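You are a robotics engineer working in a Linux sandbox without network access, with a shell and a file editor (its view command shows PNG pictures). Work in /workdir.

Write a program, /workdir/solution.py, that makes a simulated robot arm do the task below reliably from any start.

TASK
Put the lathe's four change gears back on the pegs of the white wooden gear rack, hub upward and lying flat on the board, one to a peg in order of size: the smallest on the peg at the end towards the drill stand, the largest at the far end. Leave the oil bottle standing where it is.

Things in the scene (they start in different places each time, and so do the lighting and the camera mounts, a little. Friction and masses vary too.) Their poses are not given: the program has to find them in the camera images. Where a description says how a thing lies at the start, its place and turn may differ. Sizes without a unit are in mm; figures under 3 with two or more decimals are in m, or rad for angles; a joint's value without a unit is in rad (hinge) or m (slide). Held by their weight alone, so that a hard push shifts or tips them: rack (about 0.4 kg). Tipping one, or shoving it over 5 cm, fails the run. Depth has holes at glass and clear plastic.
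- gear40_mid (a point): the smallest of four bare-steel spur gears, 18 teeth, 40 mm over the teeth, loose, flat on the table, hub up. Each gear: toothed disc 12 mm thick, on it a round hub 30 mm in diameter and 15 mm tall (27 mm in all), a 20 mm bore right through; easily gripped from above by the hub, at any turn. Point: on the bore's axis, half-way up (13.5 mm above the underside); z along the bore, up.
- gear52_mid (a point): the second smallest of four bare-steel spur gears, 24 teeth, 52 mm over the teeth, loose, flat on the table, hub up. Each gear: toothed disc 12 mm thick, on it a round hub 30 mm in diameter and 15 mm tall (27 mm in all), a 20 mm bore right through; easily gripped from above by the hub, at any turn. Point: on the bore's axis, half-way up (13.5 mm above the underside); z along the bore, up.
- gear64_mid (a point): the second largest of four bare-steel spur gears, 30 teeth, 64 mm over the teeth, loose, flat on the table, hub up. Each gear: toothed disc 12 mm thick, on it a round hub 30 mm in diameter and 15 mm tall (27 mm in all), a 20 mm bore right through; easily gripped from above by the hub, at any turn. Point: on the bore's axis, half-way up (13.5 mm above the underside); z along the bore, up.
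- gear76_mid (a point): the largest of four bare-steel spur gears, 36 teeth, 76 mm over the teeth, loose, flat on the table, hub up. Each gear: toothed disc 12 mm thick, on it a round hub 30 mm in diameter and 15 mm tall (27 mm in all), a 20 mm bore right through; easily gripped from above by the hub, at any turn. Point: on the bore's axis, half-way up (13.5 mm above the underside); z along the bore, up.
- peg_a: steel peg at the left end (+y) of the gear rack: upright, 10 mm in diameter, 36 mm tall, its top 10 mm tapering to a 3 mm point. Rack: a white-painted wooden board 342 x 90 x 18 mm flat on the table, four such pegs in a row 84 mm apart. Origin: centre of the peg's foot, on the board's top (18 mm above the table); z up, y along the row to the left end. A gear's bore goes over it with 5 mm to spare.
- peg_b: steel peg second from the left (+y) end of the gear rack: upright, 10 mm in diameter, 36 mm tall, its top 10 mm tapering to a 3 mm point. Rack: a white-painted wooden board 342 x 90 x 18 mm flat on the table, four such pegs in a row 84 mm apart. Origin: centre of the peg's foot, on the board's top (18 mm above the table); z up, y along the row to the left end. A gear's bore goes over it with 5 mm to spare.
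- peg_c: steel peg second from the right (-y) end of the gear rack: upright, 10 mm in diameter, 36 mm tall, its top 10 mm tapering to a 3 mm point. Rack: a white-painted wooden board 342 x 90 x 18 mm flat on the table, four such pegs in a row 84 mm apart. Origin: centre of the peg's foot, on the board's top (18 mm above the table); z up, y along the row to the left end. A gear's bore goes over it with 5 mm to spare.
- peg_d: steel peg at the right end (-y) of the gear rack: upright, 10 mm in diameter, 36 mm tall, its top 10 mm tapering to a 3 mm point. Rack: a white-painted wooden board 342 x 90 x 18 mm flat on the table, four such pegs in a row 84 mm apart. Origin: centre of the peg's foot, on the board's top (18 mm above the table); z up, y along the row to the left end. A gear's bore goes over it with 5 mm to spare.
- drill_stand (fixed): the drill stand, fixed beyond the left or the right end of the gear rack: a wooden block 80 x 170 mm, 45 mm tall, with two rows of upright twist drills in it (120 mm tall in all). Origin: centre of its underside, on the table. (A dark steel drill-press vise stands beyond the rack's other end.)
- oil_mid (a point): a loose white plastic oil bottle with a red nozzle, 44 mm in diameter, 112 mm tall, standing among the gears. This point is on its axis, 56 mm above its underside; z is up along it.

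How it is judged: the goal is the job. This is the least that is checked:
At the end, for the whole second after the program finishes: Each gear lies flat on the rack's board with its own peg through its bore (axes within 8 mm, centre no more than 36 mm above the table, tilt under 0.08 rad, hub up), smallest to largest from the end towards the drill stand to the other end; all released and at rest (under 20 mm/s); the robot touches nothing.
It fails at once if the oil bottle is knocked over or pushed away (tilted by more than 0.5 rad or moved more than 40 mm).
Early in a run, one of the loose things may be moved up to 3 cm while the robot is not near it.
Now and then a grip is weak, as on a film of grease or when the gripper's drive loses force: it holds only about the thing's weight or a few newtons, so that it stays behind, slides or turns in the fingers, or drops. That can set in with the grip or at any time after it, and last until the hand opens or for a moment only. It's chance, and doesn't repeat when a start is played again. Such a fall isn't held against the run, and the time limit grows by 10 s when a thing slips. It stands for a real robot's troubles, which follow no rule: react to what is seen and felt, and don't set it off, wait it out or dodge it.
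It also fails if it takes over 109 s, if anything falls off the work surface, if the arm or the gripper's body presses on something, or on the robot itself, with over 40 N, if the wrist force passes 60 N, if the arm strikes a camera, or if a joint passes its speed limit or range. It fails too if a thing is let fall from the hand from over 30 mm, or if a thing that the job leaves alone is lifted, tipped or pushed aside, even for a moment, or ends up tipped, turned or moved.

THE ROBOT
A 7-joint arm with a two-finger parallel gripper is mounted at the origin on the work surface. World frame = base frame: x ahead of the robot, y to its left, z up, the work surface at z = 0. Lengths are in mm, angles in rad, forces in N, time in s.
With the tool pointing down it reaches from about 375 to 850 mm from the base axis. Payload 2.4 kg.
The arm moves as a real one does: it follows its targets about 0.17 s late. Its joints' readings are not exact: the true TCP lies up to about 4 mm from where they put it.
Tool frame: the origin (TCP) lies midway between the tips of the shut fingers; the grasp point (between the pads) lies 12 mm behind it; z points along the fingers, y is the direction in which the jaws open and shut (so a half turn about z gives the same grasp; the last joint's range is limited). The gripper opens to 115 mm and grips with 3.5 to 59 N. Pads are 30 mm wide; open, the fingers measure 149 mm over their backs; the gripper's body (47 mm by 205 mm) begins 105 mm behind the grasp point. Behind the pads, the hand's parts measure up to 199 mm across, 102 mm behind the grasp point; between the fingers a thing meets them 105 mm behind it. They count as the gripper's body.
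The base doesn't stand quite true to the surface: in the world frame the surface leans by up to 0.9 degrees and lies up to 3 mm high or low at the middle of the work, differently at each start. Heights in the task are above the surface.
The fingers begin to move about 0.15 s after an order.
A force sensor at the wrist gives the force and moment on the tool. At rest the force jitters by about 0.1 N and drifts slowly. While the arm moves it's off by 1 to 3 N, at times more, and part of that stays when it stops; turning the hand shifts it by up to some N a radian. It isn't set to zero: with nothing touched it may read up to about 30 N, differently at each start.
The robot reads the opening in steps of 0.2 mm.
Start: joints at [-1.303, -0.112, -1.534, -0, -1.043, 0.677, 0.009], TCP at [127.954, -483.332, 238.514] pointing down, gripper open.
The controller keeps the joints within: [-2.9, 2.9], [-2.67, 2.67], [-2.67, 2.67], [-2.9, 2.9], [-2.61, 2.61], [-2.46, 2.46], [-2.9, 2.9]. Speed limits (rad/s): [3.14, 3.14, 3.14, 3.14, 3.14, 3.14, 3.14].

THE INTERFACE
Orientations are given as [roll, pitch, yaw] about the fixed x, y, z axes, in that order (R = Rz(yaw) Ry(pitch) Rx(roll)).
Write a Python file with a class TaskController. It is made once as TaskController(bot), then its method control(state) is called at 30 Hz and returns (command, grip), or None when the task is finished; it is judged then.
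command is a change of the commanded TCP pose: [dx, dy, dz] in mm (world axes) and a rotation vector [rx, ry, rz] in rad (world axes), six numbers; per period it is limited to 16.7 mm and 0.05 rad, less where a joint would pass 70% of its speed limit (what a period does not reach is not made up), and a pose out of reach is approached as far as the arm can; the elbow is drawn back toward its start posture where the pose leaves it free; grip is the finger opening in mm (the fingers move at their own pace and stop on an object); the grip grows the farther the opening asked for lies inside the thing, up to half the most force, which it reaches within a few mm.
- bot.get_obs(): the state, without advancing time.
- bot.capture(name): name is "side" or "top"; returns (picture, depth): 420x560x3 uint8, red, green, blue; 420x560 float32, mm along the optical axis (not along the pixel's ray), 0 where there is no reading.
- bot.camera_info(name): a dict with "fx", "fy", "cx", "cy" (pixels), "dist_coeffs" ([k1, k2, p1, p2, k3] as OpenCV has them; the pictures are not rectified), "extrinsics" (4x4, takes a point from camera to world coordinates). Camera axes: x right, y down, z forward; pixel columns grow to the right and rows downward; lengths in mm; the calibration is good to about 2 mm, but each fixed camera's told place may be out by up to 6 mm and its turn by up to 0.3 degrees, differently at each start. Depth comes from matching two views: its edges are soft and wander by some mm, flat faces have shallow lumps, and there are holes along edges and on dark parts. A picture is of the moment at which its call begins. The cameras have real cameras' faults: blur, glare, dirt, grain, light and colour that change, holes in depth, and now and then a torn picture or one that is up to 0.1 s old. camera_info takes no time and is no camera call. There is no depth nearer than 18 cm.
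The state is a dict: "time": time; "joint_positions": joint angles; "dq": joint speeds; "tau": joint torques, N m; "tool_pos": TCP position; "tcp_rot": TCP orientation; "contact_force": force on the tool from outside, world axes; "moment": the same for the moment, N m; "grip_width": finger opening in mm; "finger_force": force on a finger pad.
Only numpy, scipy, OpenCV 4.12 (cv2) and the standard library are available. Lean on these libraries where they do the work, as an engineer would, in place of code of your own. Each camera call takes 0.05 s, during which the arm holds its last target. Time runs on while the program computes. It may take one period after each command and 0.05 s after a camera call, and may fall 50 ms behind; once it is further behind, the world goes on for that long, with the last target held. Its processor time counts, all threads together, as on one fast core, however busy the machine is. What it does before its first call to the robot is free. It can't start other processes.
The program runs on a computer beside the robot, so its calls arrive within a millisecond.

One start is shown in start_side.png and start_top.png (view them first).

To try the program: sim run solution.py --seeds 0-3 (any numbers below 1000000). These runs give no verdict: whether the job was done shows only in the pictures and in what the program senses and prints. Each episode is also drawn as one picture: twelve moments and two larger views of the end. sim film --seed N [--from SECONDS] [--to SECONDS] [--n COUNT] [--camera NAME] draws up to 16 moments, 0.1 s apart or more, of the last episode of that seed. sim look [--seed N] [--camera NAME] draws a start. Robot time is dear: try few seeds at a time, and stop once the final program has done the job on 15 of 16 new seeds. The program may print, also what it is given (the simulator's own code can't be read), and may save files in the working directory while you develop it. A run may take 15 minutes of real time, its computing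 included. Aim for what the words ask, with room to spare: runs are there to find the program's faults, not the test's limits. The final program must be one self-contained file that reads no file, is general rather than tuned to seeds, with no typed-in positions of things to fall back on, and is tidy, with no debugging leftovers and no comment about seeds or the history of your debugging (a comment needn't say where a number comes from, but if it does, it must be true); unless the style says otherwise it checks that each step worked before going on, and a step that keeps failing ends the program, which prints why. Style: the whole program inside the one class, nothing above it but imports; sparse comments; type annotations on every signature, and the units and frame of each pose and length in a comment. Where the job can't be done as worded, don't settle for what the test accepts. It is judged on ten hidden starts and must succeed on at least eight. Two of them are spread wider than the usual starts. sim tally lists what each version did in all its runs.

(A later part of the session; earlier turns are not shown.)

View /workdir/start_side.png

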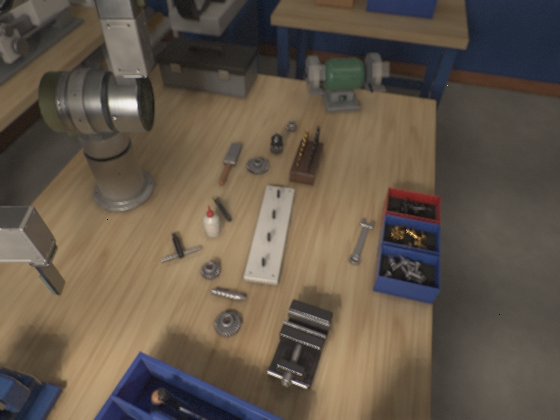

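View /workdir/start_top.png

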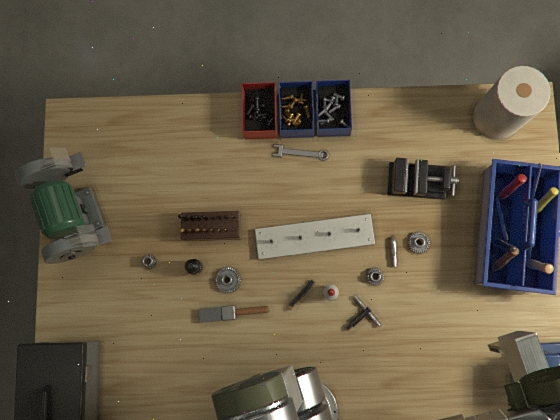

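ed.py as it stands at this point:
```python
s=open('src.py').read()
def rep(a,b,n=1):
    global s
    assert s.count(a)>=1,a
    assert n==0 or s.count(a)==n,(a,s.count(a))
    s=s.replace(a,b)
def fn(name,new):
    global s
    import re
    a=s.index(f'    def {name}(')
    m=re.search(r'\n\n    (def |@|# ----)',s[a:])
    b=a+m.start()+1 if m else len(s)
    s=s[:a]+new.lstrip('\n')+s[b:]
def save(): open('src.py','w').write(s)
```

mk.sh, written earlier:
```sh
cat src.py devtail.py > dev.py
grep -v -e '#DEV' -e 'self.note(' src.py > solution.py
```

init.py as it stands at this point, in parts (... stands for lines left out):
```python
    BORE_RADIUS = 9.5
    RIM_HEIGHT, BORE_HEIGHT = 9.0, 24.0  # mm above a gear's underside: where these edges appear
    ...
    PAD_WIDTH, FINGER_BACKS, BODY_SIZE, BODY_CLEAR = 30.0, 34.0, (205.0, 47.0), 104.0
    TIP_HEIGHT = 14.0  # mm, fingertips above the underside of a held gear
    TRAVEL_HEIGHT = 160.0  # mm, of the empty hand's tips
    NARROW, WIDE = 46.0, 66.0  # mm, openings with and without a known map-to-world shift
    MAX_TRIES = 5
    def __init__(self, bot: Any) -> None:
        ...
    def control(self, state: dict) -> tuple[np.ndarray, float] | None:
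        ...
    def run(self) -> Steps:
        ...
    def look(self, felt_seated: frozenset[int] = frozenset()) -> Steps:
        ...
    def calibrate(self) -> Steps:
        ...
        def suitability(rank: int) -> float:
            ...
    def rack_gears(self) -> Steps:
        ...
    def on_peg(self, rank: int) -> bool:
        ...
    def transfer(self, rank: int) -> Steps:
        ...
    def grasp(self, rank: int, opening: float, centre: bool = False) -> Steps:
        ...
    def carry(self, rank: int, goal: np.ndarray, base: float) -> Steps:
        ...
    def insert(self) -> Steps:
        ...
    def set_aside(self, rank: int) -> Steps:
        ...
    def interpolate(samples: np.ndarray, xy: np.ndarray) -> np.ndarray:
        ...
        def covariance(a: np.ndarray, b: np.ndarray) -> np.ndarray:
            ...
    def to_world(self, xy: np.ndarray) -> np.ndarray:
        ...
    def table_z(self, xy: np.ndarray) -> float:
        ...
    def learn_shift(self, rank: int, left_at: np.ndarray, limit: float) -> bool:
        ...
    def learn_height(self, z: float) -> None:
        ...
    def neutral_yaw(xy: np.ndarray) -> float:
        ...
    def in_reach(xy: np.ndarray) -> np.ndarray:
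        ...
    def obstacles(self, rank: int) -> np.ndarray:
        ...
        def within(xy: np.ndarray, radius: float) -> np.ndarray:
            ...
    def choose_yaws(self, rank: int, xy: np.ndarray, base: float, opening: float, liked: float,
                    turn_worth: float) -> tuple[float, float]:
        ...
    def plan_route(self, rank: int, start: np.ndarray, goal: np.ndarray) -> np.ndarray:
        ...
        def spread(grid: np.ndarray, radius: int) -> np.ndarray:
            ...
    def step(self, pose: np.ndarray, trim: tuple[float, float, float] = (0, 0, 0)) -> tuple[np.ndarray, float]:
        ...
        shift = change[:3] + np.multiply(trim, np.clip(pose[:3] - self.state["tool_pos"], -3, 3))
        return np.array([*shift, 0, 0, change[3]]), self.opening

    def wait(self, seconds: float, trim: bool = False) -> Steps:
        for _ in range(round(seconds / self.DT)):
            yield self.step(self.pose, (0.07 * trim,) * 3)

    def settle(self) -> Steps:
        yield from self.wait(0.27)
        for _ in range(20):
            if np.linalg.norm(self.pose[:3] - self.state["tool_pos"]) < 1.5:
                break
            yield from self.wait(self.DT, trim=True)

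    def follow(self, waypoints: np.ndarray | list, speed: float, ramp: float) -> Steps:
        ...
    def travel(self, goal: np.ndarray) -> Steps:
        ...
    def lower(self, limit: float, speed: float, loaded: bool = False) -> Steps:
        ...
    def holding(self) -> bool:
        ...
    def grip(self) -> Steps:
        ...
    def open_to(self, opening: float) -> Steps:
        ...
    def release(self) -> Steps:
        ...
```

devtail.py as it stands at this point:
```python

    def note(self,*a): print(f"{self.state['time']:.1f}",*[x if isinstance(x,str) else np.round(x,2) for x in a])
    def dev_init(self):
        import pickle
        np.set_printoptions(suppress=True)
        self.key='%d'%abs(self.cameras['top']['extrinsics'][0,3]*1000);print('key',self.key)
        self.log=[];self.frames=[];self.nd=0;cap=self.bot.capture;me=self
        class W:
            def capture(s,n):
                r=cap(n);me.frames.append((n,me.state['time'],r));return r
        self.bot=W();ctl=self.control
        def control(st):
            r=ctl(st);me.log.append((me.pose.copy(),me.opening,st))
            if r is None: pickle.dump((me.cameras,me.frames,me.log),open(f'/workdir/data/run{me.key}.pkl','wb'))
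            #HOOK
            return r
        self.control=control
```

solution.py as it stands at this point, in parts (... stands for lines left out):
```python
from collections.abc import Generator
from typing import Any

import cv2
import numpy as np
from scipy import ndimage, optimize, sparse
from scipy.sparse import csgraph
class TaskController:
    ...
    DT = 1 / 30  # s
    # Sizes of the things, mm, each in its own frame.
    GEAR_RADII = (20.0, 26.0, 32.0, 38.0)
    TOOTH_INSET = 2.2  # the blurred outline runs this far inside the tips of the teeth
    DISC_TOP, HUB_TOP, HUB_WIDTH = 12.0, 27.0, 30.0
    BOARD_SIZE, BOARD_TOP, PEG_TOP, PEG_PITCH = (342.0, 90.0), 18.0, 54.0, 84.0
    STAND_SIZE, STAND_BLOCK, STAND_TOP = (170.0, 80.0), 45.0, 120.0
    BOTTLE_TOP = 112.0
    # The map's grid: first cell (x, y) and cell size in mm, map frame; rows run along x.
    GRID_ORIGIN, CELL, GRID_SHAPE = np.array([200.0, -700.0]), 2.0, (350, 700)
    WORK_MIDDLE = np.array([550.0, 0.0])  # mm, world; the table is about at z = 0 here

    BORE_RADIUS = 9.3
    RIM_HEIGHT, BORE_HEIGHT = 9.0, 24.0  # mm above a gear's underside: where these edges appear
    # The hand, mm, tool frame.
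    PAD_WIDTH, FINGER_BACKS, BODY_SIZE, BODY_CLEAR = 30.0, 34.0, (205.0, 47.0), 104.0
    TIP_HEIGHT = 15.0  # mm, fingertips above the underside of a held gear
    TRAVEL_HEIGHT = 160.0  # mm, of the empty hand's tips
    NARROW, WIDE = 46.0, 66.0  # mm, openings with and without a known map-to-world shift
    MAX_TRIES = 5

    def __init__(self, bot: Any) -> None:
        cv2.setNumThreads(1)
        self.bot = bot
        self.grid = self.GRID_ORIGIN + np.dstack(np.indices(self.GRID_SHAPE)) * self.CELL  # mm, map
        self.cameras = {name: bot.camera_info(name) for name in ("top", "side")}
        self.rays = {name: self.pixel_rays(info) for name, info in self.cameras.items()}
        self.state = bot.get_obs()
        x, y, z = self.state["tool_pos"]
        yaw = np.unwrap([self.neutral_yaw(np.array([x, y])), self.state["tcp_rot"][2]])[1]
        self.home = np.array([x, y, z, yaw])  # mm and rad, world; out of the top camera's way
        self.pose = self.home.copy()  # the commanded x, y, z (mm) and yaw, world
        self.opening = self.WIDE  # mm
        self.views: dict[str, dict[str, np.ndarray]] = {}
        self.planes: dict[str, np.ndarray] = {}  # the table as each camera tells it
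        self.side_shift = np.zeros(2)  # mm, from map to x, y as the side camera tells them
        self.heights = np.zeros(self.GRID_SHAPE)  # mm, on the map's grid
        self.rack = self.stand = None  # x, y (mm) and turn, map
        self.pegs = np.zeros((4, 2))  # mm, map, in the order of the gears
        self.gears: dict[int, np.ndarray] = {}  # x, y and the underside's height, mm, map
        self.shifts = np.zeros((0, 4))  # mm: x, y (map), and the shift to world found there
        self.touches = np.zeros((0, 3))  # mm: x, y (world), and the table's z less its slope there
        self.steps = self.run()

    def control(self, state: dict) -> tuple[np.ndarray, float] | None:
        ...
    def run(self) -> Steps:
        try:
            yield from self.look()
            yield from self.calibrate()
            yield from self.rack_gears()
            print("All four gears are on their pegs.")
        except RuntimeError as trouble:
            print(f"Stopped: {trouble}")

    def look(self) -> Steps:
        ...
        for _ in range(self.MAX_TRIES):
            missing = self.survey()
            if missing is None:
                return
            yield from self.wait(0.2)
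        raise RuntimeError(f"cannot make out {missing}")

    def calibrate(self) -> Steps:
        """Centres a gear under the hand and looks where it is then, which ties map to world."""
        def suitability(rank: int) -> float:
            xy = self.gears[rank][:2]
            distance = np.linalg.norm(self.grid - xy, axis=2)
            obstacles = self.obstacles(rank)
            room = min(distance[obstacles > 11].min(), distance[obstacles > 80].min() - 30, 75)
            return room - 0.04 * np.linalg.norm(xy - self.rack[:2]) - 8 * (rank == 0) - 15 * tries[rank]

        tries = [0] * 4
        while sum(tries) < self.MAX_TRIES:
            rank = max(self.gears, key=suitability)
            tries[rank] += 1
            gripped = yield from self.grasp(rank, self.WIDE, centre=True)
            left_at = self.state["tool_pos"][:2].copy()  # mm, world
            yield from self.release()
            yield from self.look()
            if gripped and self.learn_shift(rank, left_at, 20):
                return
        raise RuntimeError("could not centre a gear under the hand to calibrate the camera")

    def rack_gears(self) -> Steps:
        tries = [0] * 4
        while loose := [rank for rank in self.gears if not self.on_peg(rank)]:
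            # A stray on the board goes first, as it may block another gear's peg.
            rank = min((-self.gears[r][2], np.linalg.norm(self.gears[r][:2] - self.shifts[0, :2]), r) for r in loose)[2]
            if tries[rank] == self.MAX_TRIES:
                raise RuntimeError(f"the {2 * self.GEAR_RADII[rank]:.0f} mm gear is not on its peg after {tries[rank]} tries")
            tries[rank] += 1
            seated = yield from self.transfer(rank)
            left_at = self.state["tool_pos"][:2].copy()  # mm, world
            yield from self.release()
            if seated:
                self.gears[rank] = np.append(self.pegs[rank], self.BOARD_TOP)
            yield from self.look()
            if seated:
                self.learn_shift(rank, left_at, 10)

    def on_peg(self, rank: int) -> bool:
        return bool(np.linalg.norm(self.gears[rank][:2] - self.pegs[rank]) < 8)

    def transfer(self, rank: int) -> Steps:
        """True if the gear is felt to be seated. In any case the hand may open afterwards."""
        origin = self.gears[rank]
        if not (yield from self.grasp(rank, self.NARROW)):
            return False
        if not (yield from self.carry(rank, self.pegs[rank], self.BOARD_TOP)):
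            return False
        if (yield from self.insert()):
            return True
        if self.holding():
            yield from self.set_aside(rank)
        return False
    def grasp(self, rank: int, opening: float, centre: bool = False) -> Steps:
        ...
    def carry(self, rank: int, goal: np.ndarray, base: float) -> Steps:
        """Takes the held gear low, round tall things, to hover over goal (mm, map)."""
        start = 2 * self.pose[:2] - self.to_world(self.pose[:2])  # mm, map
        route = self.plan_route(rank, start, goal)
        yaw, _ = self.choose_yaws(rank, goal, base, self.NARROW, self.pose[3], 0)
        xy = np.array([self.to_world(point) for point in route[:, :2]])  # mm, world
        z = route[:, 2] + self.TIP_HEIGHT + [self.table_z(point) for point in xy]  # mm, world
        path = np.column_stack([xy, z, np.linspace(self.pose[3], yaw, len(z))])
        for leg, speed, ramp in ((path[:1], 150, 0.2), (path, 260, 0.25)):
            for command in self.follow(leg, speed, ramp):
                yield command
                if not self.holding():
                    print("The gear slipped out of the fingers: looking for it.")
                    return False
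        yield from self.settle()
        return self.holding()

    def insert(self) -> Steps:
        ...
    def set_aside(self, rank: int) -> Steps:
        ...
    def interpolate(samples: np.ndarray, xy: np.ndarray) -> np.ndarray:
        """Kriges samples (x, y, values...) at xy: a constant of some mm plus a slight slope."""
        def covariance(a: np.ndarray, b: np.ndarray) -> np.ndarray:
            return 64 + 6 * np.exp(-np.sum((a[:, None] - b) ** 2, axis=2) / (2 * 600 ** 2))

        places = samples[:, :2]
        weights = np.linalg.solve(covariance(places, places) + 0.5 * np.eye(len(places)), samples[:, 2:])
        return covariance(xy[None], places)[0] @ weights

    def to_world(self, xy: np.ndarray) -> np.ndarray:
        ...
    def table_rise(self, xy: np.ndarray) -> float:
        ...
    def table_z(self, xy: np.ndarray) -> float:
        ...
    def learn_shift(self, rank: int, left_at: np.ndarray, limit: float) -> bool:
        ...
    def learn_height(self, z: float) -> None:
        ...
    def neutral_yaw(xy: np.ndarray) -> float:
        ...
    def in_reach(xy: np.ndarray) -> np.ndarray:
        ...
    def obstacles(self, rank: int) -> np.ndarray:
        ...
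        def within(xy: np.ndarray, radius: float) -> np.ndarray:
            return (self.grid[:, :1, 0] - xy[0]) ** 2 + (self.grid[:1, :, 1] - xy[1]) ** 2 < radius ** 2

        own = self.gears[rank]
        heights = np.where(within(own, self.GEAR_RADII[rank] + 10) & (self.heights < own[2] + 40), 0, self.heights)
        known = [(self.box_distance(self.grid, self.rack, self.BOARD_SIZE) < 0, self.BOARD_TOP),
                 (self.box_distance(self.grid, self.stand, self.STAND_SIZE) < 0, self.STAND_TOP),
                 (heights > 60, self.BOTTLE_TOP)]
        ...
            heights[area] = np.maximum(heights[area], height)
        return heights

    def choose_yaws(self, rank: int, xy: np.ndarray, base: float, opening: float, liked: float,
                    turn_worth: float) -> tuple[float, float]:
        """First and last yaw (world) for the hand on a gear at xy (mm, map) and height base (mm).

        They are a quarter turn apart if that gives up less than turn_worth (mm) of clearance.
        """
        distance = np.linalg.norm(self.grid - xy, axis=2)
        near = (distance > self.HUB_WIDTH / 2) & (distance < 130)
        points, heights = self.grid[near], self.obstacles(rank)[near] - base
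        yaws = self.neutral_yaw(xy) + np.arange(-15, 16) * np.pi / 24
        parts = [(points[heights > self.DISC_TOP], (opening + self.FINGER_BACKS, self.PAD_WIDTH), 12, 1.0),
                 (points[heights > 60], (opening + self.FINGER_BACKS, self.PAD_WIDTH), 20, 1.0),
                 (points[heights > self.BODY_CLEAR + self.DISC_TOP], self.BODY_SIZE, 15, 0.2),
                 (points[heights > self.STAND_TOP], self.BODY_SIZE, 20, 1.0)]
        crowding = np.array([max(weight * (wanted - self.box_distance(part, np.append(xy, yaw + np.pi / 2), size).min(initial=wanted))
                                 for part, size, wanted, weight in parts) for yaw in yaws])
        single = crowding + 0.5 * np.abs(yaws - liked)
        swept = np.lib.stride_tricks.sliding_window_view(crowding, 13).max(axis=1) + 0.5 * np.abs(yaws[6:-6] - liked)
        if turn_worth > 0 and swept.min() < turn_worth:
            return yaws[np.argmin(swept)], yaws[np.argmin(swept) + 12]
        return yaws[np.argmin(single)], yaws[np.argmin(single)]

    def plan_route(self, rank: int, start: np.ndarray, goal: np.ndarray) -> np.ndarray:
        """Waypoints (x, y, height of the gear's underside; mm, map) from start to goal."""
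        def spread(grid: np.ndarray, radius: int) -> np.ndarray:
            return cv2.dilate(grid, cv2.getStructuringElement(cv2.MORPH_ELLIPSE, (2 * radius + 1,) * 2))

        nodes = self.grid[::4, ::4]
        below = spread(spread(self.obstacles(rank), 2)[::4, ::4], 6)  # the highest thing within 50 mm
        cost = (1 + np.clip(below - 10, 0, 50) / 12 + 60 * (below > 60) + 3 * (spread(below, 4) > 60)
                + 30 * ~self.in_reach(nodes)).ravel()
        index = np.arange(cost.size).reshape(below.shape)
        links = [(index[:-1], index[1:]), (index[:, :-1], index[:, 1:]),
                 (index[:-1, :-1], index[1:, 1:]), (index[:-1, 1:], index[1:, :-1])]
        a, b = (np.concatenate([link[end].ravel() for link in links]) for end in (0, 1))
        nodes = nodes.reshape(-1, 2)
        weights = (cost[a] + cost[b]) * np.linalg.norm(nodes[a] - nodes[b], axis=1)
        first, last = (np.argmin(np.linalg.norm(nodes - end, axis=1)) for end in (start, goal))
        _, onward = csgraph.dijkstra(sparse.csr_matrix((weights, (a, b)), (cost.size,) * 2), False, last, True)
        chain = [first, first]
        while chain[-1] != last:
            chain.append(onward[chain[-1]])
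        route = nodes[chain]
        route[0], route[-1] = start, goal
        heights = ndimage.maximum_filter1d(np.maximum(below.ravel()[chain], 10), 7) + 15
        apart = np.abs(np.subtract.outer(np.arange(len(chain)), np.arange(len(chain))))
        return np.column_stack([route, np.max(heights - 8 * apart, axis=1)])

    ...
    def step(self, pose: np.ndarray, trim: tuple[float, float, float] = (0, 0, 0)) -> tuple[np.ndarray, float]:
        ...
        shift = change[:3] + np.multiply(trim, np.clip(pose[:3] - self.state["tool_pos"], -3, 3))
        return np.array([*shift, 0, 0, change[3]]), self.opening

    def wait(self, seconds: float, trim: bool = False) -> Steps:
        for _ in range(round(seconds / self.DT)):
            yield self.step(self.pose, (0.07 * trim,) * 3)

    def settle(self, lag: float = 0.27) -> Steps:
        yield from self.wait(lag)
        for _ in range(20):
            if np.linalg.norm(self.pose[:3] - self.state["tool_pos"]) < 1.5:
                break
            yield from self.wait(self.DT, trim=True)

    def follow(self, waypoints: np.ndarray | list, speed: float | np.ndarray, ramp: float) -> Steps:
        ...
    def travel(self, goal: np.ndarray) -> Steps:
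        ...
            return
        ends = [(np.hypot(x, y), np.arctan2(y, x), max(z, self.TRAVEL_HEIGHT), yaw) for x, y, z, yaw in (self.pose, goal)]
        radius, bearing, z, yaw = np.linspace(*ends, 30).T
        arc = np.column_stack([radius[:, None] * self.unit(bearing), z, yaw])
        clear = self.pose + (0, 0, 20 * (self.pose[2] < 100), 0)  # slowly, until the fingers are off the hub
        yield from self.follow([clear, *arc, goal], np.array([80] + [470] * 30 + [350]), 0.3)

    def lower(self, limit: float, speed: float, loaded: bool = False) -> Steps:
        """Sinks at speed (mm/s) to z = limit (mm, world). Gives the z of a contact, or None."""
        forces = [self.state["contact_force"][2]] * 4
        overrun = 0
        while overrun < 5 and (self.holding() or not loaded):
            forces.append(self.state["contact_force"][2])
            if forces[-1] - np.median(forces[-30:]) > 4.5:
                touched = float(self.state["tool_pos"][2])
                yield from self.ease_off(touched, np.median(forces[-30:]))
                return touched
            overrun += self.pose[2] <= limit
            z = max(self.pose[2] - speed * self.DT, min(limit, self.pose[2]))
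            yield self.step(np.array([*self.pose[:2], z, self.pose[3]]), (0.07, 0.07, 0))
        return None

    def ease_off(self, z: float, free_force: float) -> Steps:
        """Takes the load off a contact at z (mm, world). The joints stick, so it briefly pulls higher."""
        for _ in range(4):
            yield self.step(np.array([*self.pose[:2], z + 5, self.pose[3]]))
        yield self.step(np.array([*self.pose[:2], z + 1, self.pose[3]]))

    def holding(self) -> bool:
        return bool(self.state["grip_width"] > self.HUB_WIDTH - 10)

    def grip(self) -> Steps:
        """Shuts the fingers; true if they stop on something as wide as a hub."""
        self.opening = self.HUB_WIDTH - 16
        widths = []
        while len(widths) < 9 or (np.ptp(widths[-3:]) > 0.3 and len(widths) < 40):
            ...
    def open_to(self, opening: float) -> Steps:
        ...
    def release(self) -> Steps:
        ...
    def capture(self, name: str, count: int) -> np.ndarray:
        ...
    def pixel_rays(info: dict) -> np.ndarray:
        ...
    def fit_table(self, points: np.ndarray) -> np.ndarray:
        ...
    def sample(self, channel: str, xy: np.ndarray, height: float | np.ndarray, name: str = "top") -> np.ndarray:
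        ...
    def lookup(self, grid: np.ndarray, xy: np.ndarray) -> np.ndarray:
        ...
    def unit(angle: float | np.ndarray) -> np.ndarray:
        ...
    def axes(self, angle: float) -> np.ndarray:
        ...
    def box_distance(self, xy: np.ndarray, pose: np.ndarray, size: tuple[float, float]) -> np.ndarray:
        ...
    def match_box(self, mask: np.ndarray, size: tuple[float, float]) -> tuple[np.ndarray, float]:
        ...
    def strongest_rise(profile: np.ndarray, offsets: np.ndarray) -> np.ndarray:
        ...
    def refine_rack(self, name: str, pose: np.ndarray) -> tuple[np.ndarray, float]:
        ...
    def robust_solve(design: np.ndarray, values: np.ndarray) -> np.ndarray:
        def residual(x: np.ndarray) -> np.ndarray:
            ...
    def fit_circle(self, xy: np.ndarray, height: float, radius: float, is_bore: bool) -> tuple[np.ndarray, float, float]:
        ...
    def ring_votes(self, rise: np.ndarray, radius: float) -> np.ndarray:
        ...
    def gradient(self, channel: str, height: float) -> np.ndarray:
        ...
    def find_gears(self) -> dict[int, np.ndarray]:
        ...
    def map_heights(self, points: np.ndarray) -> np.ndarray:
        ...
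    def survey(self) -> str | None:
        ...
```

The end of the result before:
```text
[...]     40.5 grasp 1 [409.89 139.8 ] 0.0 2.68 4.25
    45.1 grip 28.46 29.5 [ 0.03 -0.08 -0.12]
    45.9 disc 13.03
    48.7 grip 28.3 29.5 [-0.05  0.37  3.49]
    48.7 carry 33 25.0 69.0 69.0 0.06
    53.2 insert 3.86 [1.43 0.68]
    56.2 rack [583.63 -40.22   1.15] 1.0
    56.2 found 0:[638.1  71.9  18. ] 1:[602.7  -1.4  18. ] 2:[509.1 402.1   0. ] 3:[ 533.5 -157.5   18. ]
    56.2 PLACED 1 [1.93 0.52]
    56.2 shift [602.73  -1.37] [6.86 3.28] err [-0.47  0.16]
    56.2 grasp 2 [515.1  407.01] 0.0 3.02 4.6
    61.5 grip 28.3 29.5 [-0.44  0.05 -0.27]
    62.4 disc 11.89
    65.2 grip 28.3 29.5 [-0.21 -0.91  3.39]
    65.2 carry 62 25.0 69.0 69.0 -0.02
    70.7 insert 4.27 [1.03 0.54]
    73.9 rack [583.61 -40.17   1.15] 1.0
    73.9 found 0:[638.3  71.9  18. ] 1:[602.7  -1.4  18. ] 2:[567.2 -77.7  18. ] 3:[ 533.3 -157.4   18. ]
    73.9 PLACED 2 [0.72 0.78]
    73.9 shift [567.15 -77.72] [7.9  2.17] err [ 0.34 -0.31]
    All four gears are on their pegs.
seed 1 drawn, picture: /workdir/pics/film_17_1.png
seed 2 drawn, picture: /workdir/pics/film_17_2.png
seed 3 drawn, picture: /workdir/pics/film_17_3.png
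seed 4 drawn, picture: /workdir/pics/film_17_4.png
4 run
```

```bash
cd /workdir; rm -f data/run*; python3 - <<'E'
from ed import *
rep("from collections.abc","from collections import deque\nfrom collections.abc")
rep("        self.opening = self.WIDE  # mm\n","        self.trail = deque([self.pose] * 6, maxlen=6)  # the latest commanded poses; the arm is at the oldest\n        self.opening = self.WIDE  # mm\n")
rep("NARROW, WIDE = 46.0","NARROW, WIDE = 48.0")
rep("TIP_HEIGHT = 15.0","TIP_HEIGHT = 14.5")
rep("return 64 + 6 *","return 64 + 18 *")
rep("0.5 * np.eye","0.8 * np.eye")
fn('step','''
    def step(self, pose: np.ndarray, trim: bool = False) -> tuple[np.ndarray, float]:
        """The command for pose (x, y, z in mm, yaw; world); trim works off the arm's standing error."""
        change = pose - self.pose
        self.pose = pose
        self.trail.append(pose)
        shift = change[:3] + 0.07 * trim * np.clip(self.trail[0][:3] - self.state["tool_pos"], -3, 3)
        return np.array([*shift, 0, 0, change[3]]), self.opening

    def at_z(self, z: float) -> np.ndarray:
        """The commanded pose, moved to z (mm, world)."""
        return np.array([*self.pose[:2], z, self.pose[3]])
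''')
rep("self.step(self.pose, (0.07 * trim,) * 3)","self.step(self.pose, trim)")
rep('''def settle(self, lag: float = 0.27) -> Steps:
        yield from self.wait(lag)''','''def settle(self) -> Steps:
        yield from self.wait(0.27)''')
rep("yield from self.wait(self.DT, trim=True)","yield self.step(self.pose, trim=True)")
fn('ease_off','')
rep("\n\n\n    def holding","\n\n    def holding")
fn('lower','''
    def lower(self, limit: float, speed: float, loaded: bool = False) -> Steps:
        """Sinks at speed (mm/s) to z = limit (mm, world). Gives the z of a contact, or None."""
        forces = [self.state["contact_force"][2]] * 4
        while self.trail[0][2] > limit and (self.holding() or not loaded):
            forces.append(self.state["contact_force"][2])
            if forces[-1] - np.median(forces[-30:]) > 4.5:
                touched = float(self.state["tool_pos"][2])
                yield self.step(self.at_z(touched + 3))
                yield from self.wait(0.1)
                yield self.step(self.at_z(touched + 1))
                return touched
            yield self.step(self.at_z(max(self.pose[2] - speed * self.DT, limit)), trim=True)
        return None
''')
fn('grasp','''
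    def grasp(self, rank: int, careful: bool) -> Steps:
        """Grips the hub, twice at right angles where there is room, so as to centre it.

        A careful grasp opens wider and feels for the height of the disc.
        """
        seen, base = self.gears[rank][:2], self.gears[rank][2]  # mm, map
        xy = self.to_world(seen)  # mm, world
        for opening in (self.WIDE, self.NARROW) if careful else (self.NARROW,):
            first, last = self.choose_yaws(rank, seen, base, opening, self.neutral_yaw(xy), may_turn=True)
            if first != last:
                break
        self.note('grasp', rank, xy, base, first, last, opening)
        self.opening = opening
        floor = self.table_z(xy) + base  # mm, world z of the gear's underside
        yield from self.travel(np.array([*xy, floor + self.HUB_TOP + 12 + 12 * careful, first]))
        yield from self.settle()
        touched = yield from self.lower(floor + self.TIP_HEIGHT, 30)
        if touched is None and careful:
            if not (yield from self.grip()):
                return False
            yield from self.open_to(self.HUB_WIDTH + 3)
            touched = yield from self.lower(floor + 3, 20)
        if touched is not None:
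            self.note('disc', touched - floor)
            if touched > floor + self.HUB_TOP - 6:
                print("The fingers landed on something: looking again.")
                return False
            self.learn_height(touched - base - self.DISC_TOP)
            yield from self.follow([self.at_z(touched + 8)], 100, 0.1)
            yield from self.wait(0.2)
            yield from self.lower(touched - self.DISC_TOP + self.TIP_HEIGHT, 30)
        if not (yield from self.grip()):
            return False
        if first == last:
            return True
        yield from self.open_to(opening - 2)
        yield from self.follow([np.append(self.pose[:3], last)], 100, 0.2)
        yield from self.wait(0.1, trim=True)
        return (yield from self.grip())
''')
fn('calibrate','''
    def calibrate(self) -> Steps:
        """Centres a gear under the hand and looks where it is then, which ties map to world."""
        def suitability(rank: int) -> float:
            xy = self.gears[rank][:2]  # mm, map
            distance = np.linalg.norm(self.grid - xy, axis=2)
            obstacles = self.obstacles(rank)
            room = min(distance[obstacles > self.DISC_TOP].min() + 15, distance[obstacles > self.TALL].min() - 20, 80)
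            return room - 0.03 * np.linalg.norm(xy - self.pegs[rank]) - 8 * (rank == 0) - 10 * tries[rank]

        self.shifts = np.zeros((0, 4))
        tries = [0] * 4
        while sum(tries) < self.MAX_TRIES:
            rank = max(self.gears, key=suitability)
            tries[rank] += 1
            gripped = yield from self.grasp(rank, careful=True)
            left_at = self.state["tool_pos"][:2].copy()  # mm, world
            yield from self.release()
            yield from self.look()
            if gripped and self.learn_shift(rank, left_at, 18):
                return
        raise RuntimeError("could not centre a gear under the hand to calibrate the camera")
''')
fn('rack_gears','''
    def rack_gears(self) -> Steps:
        def order(rank: int) -> tuple[float, float]:
            # A stray on the board may block a peg. Otherwise: nearest to where the shift was last found.
            return -self.gears[rank][2], float(np.linalg.norm(self.gears[rank][:2] - self.shifts[-1, :2]))

        tries = [0] * 4
        while loose := [rank for rank in self.gears if not self.on_peg(rank)]:
            rank = min(loose, key=order)
            if tries[rank] == self.MAX_TRIES:
                raise RuntimeError(f"the {2 * self.GEAR_RADII[rank]:.0f} mm gear is not on its peg after {tries[rank]} tries")
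            gripped = yield from self.grasp(rank, careful=tries[rank] > 0)
            tries[rank] += 1
            seated = gripped and (yield from self.place(rank))
            slipped = gripped and not self.holding()
            left_at = self.state["tool_pos"][:2].copy()  # mm, world
            yield from self.release()
            if seated:
                self.gears[rank] = np.append(self.pegs[rank], self.BOARD_TOP)
            yield from self.look()
            if seated:
                self.note('PLACED', rank, self.gears[rank][:2] - self.pegs[rank])
                self.learn_shift(rank, left_at, 9)
            if len(self.shifts) == 1 and not slipped:
                print("The calibration was not borne out: repeating it.")
                yield from self.calibrate()
''')
fn('transfer','''
    def place(self, rank: int) -> Steps:
        """True if the held gear is felt to be seated. In any case the hand may open afterwards."""
        if (yield from self.carry(rank, self.pegs[rank], self.BOARD_TOP)) and (yield from self.insert()):
            return True
        if self.holding():
            yield from self.set_aside(rank)
        return False
''')
rep("self.NARROW, self.pose[3], 0)","self.NARROW, self.pose[3], may_turn=False)")
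rep("turn_worth: float)","may_turn: bool)")
rep("They are a quarter turn apart if that gives up less than turn_worth (mm) of clearance.","They are a quarter turn apart if the hand may turn and has room to at that opening (mm).")
rep("if turn_worth > 0 and swept.min() < turn_worth:","if may_turn and swept.min() < 10:")
rep("heights > 60","heights > self.TALL",0)
rep("    BOTTLE_TOP = 112.0\n","    TALL, BOTTLE_TOP = 60.0, 112.0  # whatever stands higher than TALL may be the bottle\n")
rep('''        below = spread(spread(self.obstacles(rank), 2)[::4, ::4], 6)  # the highest thing within 50 mm
        cost = (1 + np.clip(below - 10, 0, 50) / 12 + 60 * (below > 60) + 3 * (spread(below, 4) > 60)
                + 30 * ~self.in_reach(nodes)).ravel()
''','''        obstacles = self.obstacles(rank)
        tall = (spread(obstacles, 4) > self.TALL) & (obstacles > self.HUB_TOP)
        gaps = ndimage.distance_transform_edt(~tall) * self.CELL  # mm to the nearest tall thing
        # Next to a tall thing, an end of the route is still reached low, by heading away from it.
        wanted = np.min([self.lookup(gaps, end) - 8 + 0.4 * np.linalg.norm(nodes - end, axis=2) for end in (start, goal)], axis=0)
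        blocked = gaps[::4, ::4] < np.minimum(wanted, 52)
        everything, low_things = (spread(spread(grid, 2)[::4, ::4], 6) for grid in (obstacles, obstacles * ~tall))
        below = np.where(blocked, everything, low_things)  # mm, the highest thing within 50 mm
        cost = (1 + np.clip(below - 10, 0, 50) / 12 + 60 * blocked + np.maximum(85 - gaps[::4, ::4], 0) / 6
                + 30 * ~self.in_reach(nodes)).ravel()
''')
save()
E
python3 - <<'E'
s=open('/workdir/devtail.py').read()
s=s.replace("me.frames,me.log","me.frames[-24:],me.log")
open('/workdir/devtail.py','w').write(s)
E
sh mk.sh; sim run dev.py --seeds 5-10 > o.txt; grep -v -e yaws -e ' rack' -e found o.txt
```

```text
seed 5: ran (72.93 s, 1.76 s of it while the program computed)
  peaks (forces smoothed over 0.04 s; joint_speed as a share of its limit): {'wrist_N': 17.83, 'joint_speed': 0.45}
  printed:
    key 319866
    0.1 stand [554.   338.     1.77] 0.6
    0.1 side [-0.26 -3.8   0.01] 0.96
    0.1 grasp 1 [424.53  -5.84] 0.0 2.35 3.92 66.0
    5.7 grip 29.1 29.49 [ 0.4   0.36 -0.59]
    6.5 disc 10.47
    7.5 grip 29.1 29.5 [ 0.03 -0.35  1.68]
    10.0 grip 29.26 29.5 [ 1.1  -0.17  0.77]
    12.7 shift [421.31  -6.91] [4.32 0.9 ] err [4.45 2.8 ]
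    12.7 grasp 1 [425.59  -6.04] 0.0 2.34 3.91 48.0
    17.2 grip 29.26 29.5 [-0.11  0.06 -0.62]
    19.4 grip 29.26 29.5 [ 0.25  0.18 -0.86]
    19.4 carry 23 25.0 69.0 69.0 -0.04
    23.3 insert -1.49 [0.24 0.31]
    26.1 PLACED 1 [-1.63  0.35]
    26.1 shift [591.28  42.49] [6.1  0.79] err [ 1.86 -0.06]
    26.1 grasp 2 [406.38 205.61] 0.0 2.83 4.4 48.0
    30.9 grip 29.41 29.49 [-0.02  0.67 -0.72]
    33.0 grip 29.41 29.5 [ 0.11 -0.2  -1.24]
    33.0 carry 39 25.0 69.0 69.0 -0.02
    37.8 insert -1.25 [ 0.14 -1.02]
    40.8 PLACED 2 [-0.65 -1.23]
    40.8 shift [603.03 -42.41] [6.37 1.03] err [0.83 0.23]
    40.8 grasp 0 [ 502.86 -352.02] 0.0 1.74 3.31 48.0
    44.8 grip 29.26 29.5 [ 0.15  0.11 -0.75]
    47.0 grip 29.26 29.5 [-0.09  0.48 -1.28]
    47.0 carry 63 26.02 69.0 69.0 0.04
    52.1 insert -2.14 [0.44 0.17]
    55.2 PLACED 0 [-0.89  1.48]
    55.2 shift [581.19 126.89] [ 7.08 -0.47] err [ 1.3  -1.29]
    55.2 grasp 3 [425.27 357.35] 0.0 2.54 4.11 48.0
    60.4 grip 28.78 29.48 [ 0.58  0.2  -0.77]
    62.5 grip 28.62 29.5 [ 0.44 -0.2  -1.12]
    62.5 carry 71 25.0 69.0 69.0 0.01
    68.1 insert -0.45 [ 0.74 -0.15]
    70.9 PLACED 3 [1.41 1.54]
    70.9 shift [ 615.65 -122.96] [ 5.44 -0.53] err [-0.41 -1.68]
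    All four gears are on their pegs.
seed 6: ran (78.47 s, 1.53 s of it while the program computed)
  peaks (forces smoothed over 0.04 s; joint_speed as a share of its limit): {'wrist_N': 15.95, 'joint_speed': 0.45}
  printed:
    key 363013
    0.1 stand [542.   458.     1.77] 0.79
    0.1 side [ 5.37  5.97 -0.  ] 0.85
    0.1 grasp 1 [ 486.75 -303.11] 0.0 1.79 3.36 66.0
    5.4 grip 29.26 29.5 [-0.06  0.03 -0.76]
    6.1 disc 12.04
    7.1 grip 28.94 29.51 [ 0.07 -0.12  2.29]
    9.6 grip 29.1 29.5 [ 1.01 -0.53  0.97]
    12.0 shift [ 484.36 -307.11] [3.4  3.47] err [0.72 0.49]
    12.0 grasp 1 [ 487.76 -303.64] 0.0 1.79 3.36 48.0
    16.0 grip 29.1 29.5 [-0.    0.18 -0.67]
    18.1 grip 29.1 29.5 [ 0.23  0.07 -0.96]
    18.1 carry 69 25.0 69.0 69.0 -0.05
    23.5 insert -0.06 [0.7  0.23]
    26.5 PLACED 1 [-0.58 -0.33]
    26.5 shift [591.83 101.33] [4.64 4.04] err [1.28 0.6 ]
    26.5 grasp 3 [416.57 185.31] 0.0 2.77 4.34 48.0
    31.3 grip 29.41 29.53 [ 0.66  0.47 -0.47]
    33.5 grip 28.62 30.28 [ 0.49  0.49 -0.5 ]
    33.5 carry 73 25.0 69.0 69.0 0.01
    38.1 insert 33.66 [ 0.79 -0.73]
    40.0 insert 33.61 [8.01 0.63]
    42.8 insert -1.77 [2.62 7.98]
    45.8 PLACED 3 [-3.54 -1.09]
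    45.8 shift [617.09 -65.69] [11.72 13.79] err [7.55 9.96]
    45.8 grasp 2 [492.04 286.61] 0.0 3.27 4.85 48.0
    50.9 grip 29.57 29.66 [ 0.37  0.52 -0.52]
    53.1 grip 29.57 30.03 [-0.06  0.08 -0.61]
    53.1 carry 59 25.0 69.0 69.0 0.03
    58.1 insert -1.54 [ 0.35 -0.37]
    61.5 PLACED 2 [-2.2  -3.57]
    61.5 shift [604.15  14.52] [6.95 7.2 ] err [2.61 3.29]
    61.5 grasp 0 [ 463.24 -171.18] 0.0 1.99 3.56 48.0
    65.5 grip 29.41 29.5 [ 0.12  0.43 -0.77]
    67.6 grip 29.57 29.5 [ 0.11 -0.28 -1.04]
    67.6 carry 84 25.0 69.0 69.0 0.02
    73.4 insert -0.54 [0.89 0.39]
    76.5 PLACED 0 [0.09 2.62]
    76.5 shift [578.05 186.33] [6.37 2.98] err [ 0.76 -2.27]
    All four gears are on their pegs.
seed 7: ran (70.49 s, 1.76 s of it while the program computed)
  peaks (forces smoothed over 0.04 s; joint_speed as a share of its limit): {'wrist_N': 14.12, 'joint_speed': 0.45}
  printed:
    key 295583
    0.1 stand [656.   338.     1.77] 0.79
    0.1 side [-3.37  1.03  0.  ] 0.88
    0.1 grasp 3 [ 422.12 -142.77] 0.0 2.03 3.6 66.0
    5.6 grip 29.1 29.49 [ 0.59 -0.26 -0.49]
    6.2 disc 13.48
    7.2 grip 28.94 29.51 [-0.37  0.17  1.03]
    9.7 grip 28.94 29.5 [ 1.59 -0.32  0.5 ]
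    12.2 shift [ 420.   -146.18] [3.71 3.09] err [5.39 2.57]
    12.2 grasp 3 [ 423.66 -143.12] 0.0 2.02 3.59 48.0
    16.4 grip 28.94 29.49 [-0.27  0.16 -0.64]
    18.6 grip 28.94 29.5 [ 0.34  0.15 -0.78]
    18.6 carry 29 25.0 69.0 69.0 0.02
    22.7 insert -1.75 [0.78 0.35]
    25.3 PLACED 3 [-0.07  0.85]
    25.3 shift [ 639.02 -115.35] [4.24 2.58] err [ 0.66 -0.45]
    25.3 grasp 2 [ 626.06 -317.48] 0.0 1.88 3.45 48.0
    29.6 grip 29.1 29.49 [-0.07  0.07 -0.96]
    31.7 grip 29.1 29.5 [-0.12  0.17 -1.14]
    31.7 carry 46 25.0 69.0 69.0 0.03
    36.4 insert -1.03 [ 0.57 -0.06]
    39.2 PLACED 2 [ 1.91 -0.57]
    39.2 shift [643.32 -32.82] [2.68 3.16] err [-1.42  0.52]
    39.2 grasp 0 [535.46 180.45] 0.0 2.68 4.25 48.0
    44.0 grip 29.41 29.49 [ 0.   -0.05 -0.79]
    46.1 grip 29.41 29.5 [-0.25 -0.09 -1.09]
    46.1 carry 16 33.0 69.0 69.0 0.02
    49.8 insert -1.64 [0.94 0.03]
    52.9 PLACED 0 [ 0.53 -0.38]
    52.9 shift [646.44 135.37] [3.07 3.42] err [0.35 0.36]
    52.9 grasp 1 [351.01 335.29] 0.0 3.12 4.69 48.0
    58.1 grip 29.41 29.49 [ 0.41 -0.05 -0.66]
    60.3 grip 29.41 29.5 [ 0.28 -0.2  -0.92]
    60.3 carry 56 25.0 69.0 69.0 -0.03
    65.3 insert -2.04 [0.55 1.15]
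    68.5 PLACED 1 [0.33 1.53]
    68.5 shift [643.94  53.3 ] [3.46 2.82] err [ 0.28 -0.37]
    All four gears are on their pegs.
seed 8: ran (72.75 s, 1.68 s of it while the program computed)
  peaks (forces smoothed over 0.04 s; joint_speed as a share of its limit): {'wrist_N': 12.57, 'joint_speed': 0.45}
  printed:
    key 349456
    0.1 stand [ 596.   -406.      1.11] 0.74
    0.1 side [-1.63 -5.97  0.  ] 0.88
    0.1 grasp 3 [ 412.91 -119.74] 0.0 2.08 3.65 66.0
    5.4 grip 28.62 29.5 [ 0.72  0.16 -0.54]
    6.2 disc 10.53
    7.2 grip 28.62 29.5 [ 0.29 -0.21  1.62]
    9.7 grip 28.62 29.5 [ 0.95 -0.46  0.65]
    12.3 shift [ 410.77 -123.48] [3.09 3.28] err [3.91 6.26]
    12.3 grasp 3 [ 413.82 -120.26] 0.0 2.06 3.63 48.0
    16.5 grip 28.46 29.5 [-0.27 -0.26 -0.62]
    18.6 grip 28.46 29.5 [ 0.03 -0.23 -0.85]
    18.6 carry 49 25.0 69.0 69.0 -0.0
    23.6 insert -1.02 [0.55 0.34]
    26.9 PLACED 3 [ 1.54 -2.85]
    26.9 shift [683.82 156.71] [1.87 6.08] err [-1.03  3.12]
    26.9 grasp 0 [534.29 312.4 ] 0.0 2.88 4.45 48.0
    32.1 grip 29.41 29.5 [ 0.06  0.05 -0.78]
    34.3 grip 29.41 29.5 [-0.57 -0.42 -1.39]
    34.3 carry 53 25.0 69.0 69.0 -0.01
    39.0 insert -1.68 [ 0.45 -0.51]
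    42.1 PLACED 0 [ 0.91 -0.34]
    42.1 shift [653.27 -91.03] [2.05 4.5 ] err [-0.43 -0.14]
    42.1 grasp 2 [ 533.44 -250.1 ] 0.0 1.52 3.09 48.0
    46.1 grip 29.41 29.5 [ 0.13  0.69 -0.84]
    48.3 grip 29.41 29.5 [-0.04 -0.24 -1.17]
    48.3 carry 49 25.0 69.0 69.0 0.03
    53.0 insert -1.06 [0.64 0.42]
    56.1 PLACED 2 [0.69 0.31]
    56.1 shift [673.01  76.49] [1.94 5.46] err [-0.05  0.05]
    56.1 grasp 1 [430.33 233.55] 0.0 2.85 4.42 48.0
    61.1 grip 29.26 29.5 [ 0.69 -0.62 -0.63]
    63.2 grip 29.26 29.5 [ 0.6  -1.   -1.15]
    63.2 carry 37 25.0 69.0 69.0 0.02
    67.7 insert -1.48 [0.48 0.88]
    70.8 PLACED 1 [-1.37  1.81]
    70.8 shift [660.92  -5.46] [3.98 4.12] err [ 1.89 -0.89]
    All four gears are on their pegs.
seed 9: ran (75.64 s, 1.61 s of it while the program computed)
  peaks (forces smoothed over 0.04 s; joint_speed as a share of its limit): {'wrist_N': 16.5, 'joint_speed': 0.45}
  printed:
    key 335430
    0.1 stand [620.   428.     1.64] 0.78
    0.1 side [-11.71   1.     0.01] 0.93
    0.1 grasp 1 [485.52 -99.13] 0.0 2.16 3.73 66.0
    5.5 grip 29.1 29.5 [ 0.24 -0.02 -0.63]
    6.3 disc 9.87
    7.3 grip 29.1 29.51 [-0.12 -0.04  1.63]
    9.8 grip 29.1 29.5 [ 1.41 -0.25  0.75]
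    12.4 shift [490.39 -97.75] [-3.46 -1.62] err [ 2.39 -2.12]
    12.4 grasp 1 [486.9  -99.35] 0.0 2.16 3.73 48.0
    16.8 grip 29.26 29.5 [-0.01  0.15 -0.62]
    19.0 grip 29.26 29.5 [-0.01  0.18 -0.87]
    19.0 carry 26 25.0 69.0 69.0 0.05
    22.9 insert -1.47 [0.31 0.16]
    25.9 PLACED 1 [0.52 0.31]
    25.9 shift [599.92  70.38] [-3.69 -1.83] err [-0.18 -0.25]
    25.9 grasp 3 [510.81 264.71] 0.0 2.83 4.4 48.0
    30.9 grip 28.46 29.5 [ 0.36  0.25 -0.7 ]
    33.1 grip 28.46 29.51 [-0.66  0.27 -1.14]
    33.1 carry 61 25.0 69.0 69.0 0.03
    38.4 insert -0.3 [ 0.37 -0.32]
    41.5 PLACED 3 [ 0.57 -0.51]
    41.5 shift [636.05 -94.64] [-3.68 -1.37] err [-0.09  0.33]
    41.5 grasp 0 [ 487.54 -396.21] 0.0 1.68 3.25 48.0
    45.2 grip 29.57 29.5 [-0.46 -0.58 -0.86]
    47.4 grip 29.57 29.5 [-1.37 -0.55 -1.48]
    47.4 carry 87 25.0 69.0 69.0 0.02
    53.6 insert -2.75 [ 0.76 -0.69]
    56.6 PLACED 0 [ 1.72 -4.26]
    56.6 shift [583.13 147.71] [-4.65  1.82] err [-0.95  3.6 ]
    56.6 grasp 2 [500.27 476.39] 0.0 3.63 5.2 48.0
    62.4 grip 29.26 29.5 [-0.34  0.43 -0.89]
    64.5 grip 29.26 29.49 [-0.03 -0.88 -1.43]
    64.5 carry 76 25.0 69.0 69.0 -0.12
    70.1 insert 0.01 [ 0.27 -0.46]
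    73.7 PLACED 2 [0.55 0.02]
    73.7 shift [618.04 -12.08] [-4.08 -1.42] err [-0.25 -0.49]
    All four gears are on their pegs.
seed 10: ran (69.84 s, 1.64 s of it while the program computed)
  peaks (forces smoothed over 0.04 s; joint_speed as a share of its limit): {'wrist_N': 17.34, 'joint_speed': 0.45}
  printed:
    key 362112
    0.1 stand [566.  452.    1.7] 0.77
    0.1 side [-3.66  4.44  0.01] 0.93
    0.1 grasp 3 [ 396.94 -173.72] 0.0 1.94 3.51 66.0
    5.2 grip 28.94 29.5 [ 0.59  0.18 -0.57]
    5.9 disc 12.64
    6.9 grip 28.78 29.5 [-0.  -0.2  1.4]
    9.4 grip 28.94 29.5 [ 1.2  -0.73  0.58]
    11.8 shift [ 394.14 -174.13] [ 4.01 -0.32] err [ 5.84 -2.54]
    11.8 grasp 3 [ 398.09 -174.43] 0.0 1.94 3.51 48.0
    15.9 grip 28.94 29.5 [-0.12 -0.11 -0.62]
    18.1 grip 28.94 29.5 [ 0.19 -0.11 -0.84]
    18.1 carry 20 25.0 69.0 69.0 -0.01
    21.8 insert -1.01 [ 0.61 -0.06]
    24.4 PLACED 3 [ 1.12 -0.97]
    24.4 shift [540.22 -91.09] [3.39 0.64] err [-0.51  0.92]
    24.4 grasp 1 [422.23 194.59] 0.0 2.79 4.36 48.0
    29.2 grip 29.26 29.5 [-0.05  0.14 -0.68]
    31.4 grip 29.26 29.51 [ 0.13  0.03 -0.95]
    31.4 carry 24 25.0 69.0 69.0 -0.04
    35.2 insert -0.27 [ 0.77 -0.16]
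    38.2 PLACED 1 [ 2.31 -0.2 ]
    38.2 shift [567.16  75.67] [1.78 0.72] err [-1.52  0.05]
    38.2 grasp 0 [416.67 340.77] 0.0 4.22 5.79 48.0
    43.5 grip 29.26 29.5 [ 0.45 -0.43 -0.68]
    45.6 grip 29.26 29.5 [ 0.47 -0.87 -0.96]
    45.6 carry 50 27.02 69.0 69.0 -0.42
    50.4 insert 0.11 [0.23 0.92]
    54.1 PLACED 0 [1.3  1.16]
    54.1 shift [579.03 160.06] [0.65 0.57] err [-1.08 -0.27]
    54.1 grasp 2 [ 552.41 -421.97] 0.0 1.7 3.27 48.0
    58.0 grip 28.94 29.5 [-0.09  0.31 -0.99]
    60.2 grip 29.57 29.5 [-1.04 -0.12 -1.29]
    60.2 carry 58 25.0 69.0 69.0 -0.01
    65.2 insert -2.79 [0.62 0.63]
    67.9 PLACED 2 [-0.66  4.42]
    67.9 shift [554.97  -2.96] [ 0.04 -3.03] err [-2.34 -3.54]
    All four gears are on their pegs.
seed 5 drawn, picture: /workdir/pics/film_23_5.png
seed 6 drawn, picture: /workdir/pics/film_23_6.png
seed 7 drawn, picture: /workdir/pics/film_23_7.png
seed 8 drawn, picture: /workdir/pics/film_23_8.png
seed 9 drawn, picture: /workdir/pics/film_23_9.png
seed 10 drawn, picture: /workdir/pics/film_23_10.png
6 run
```

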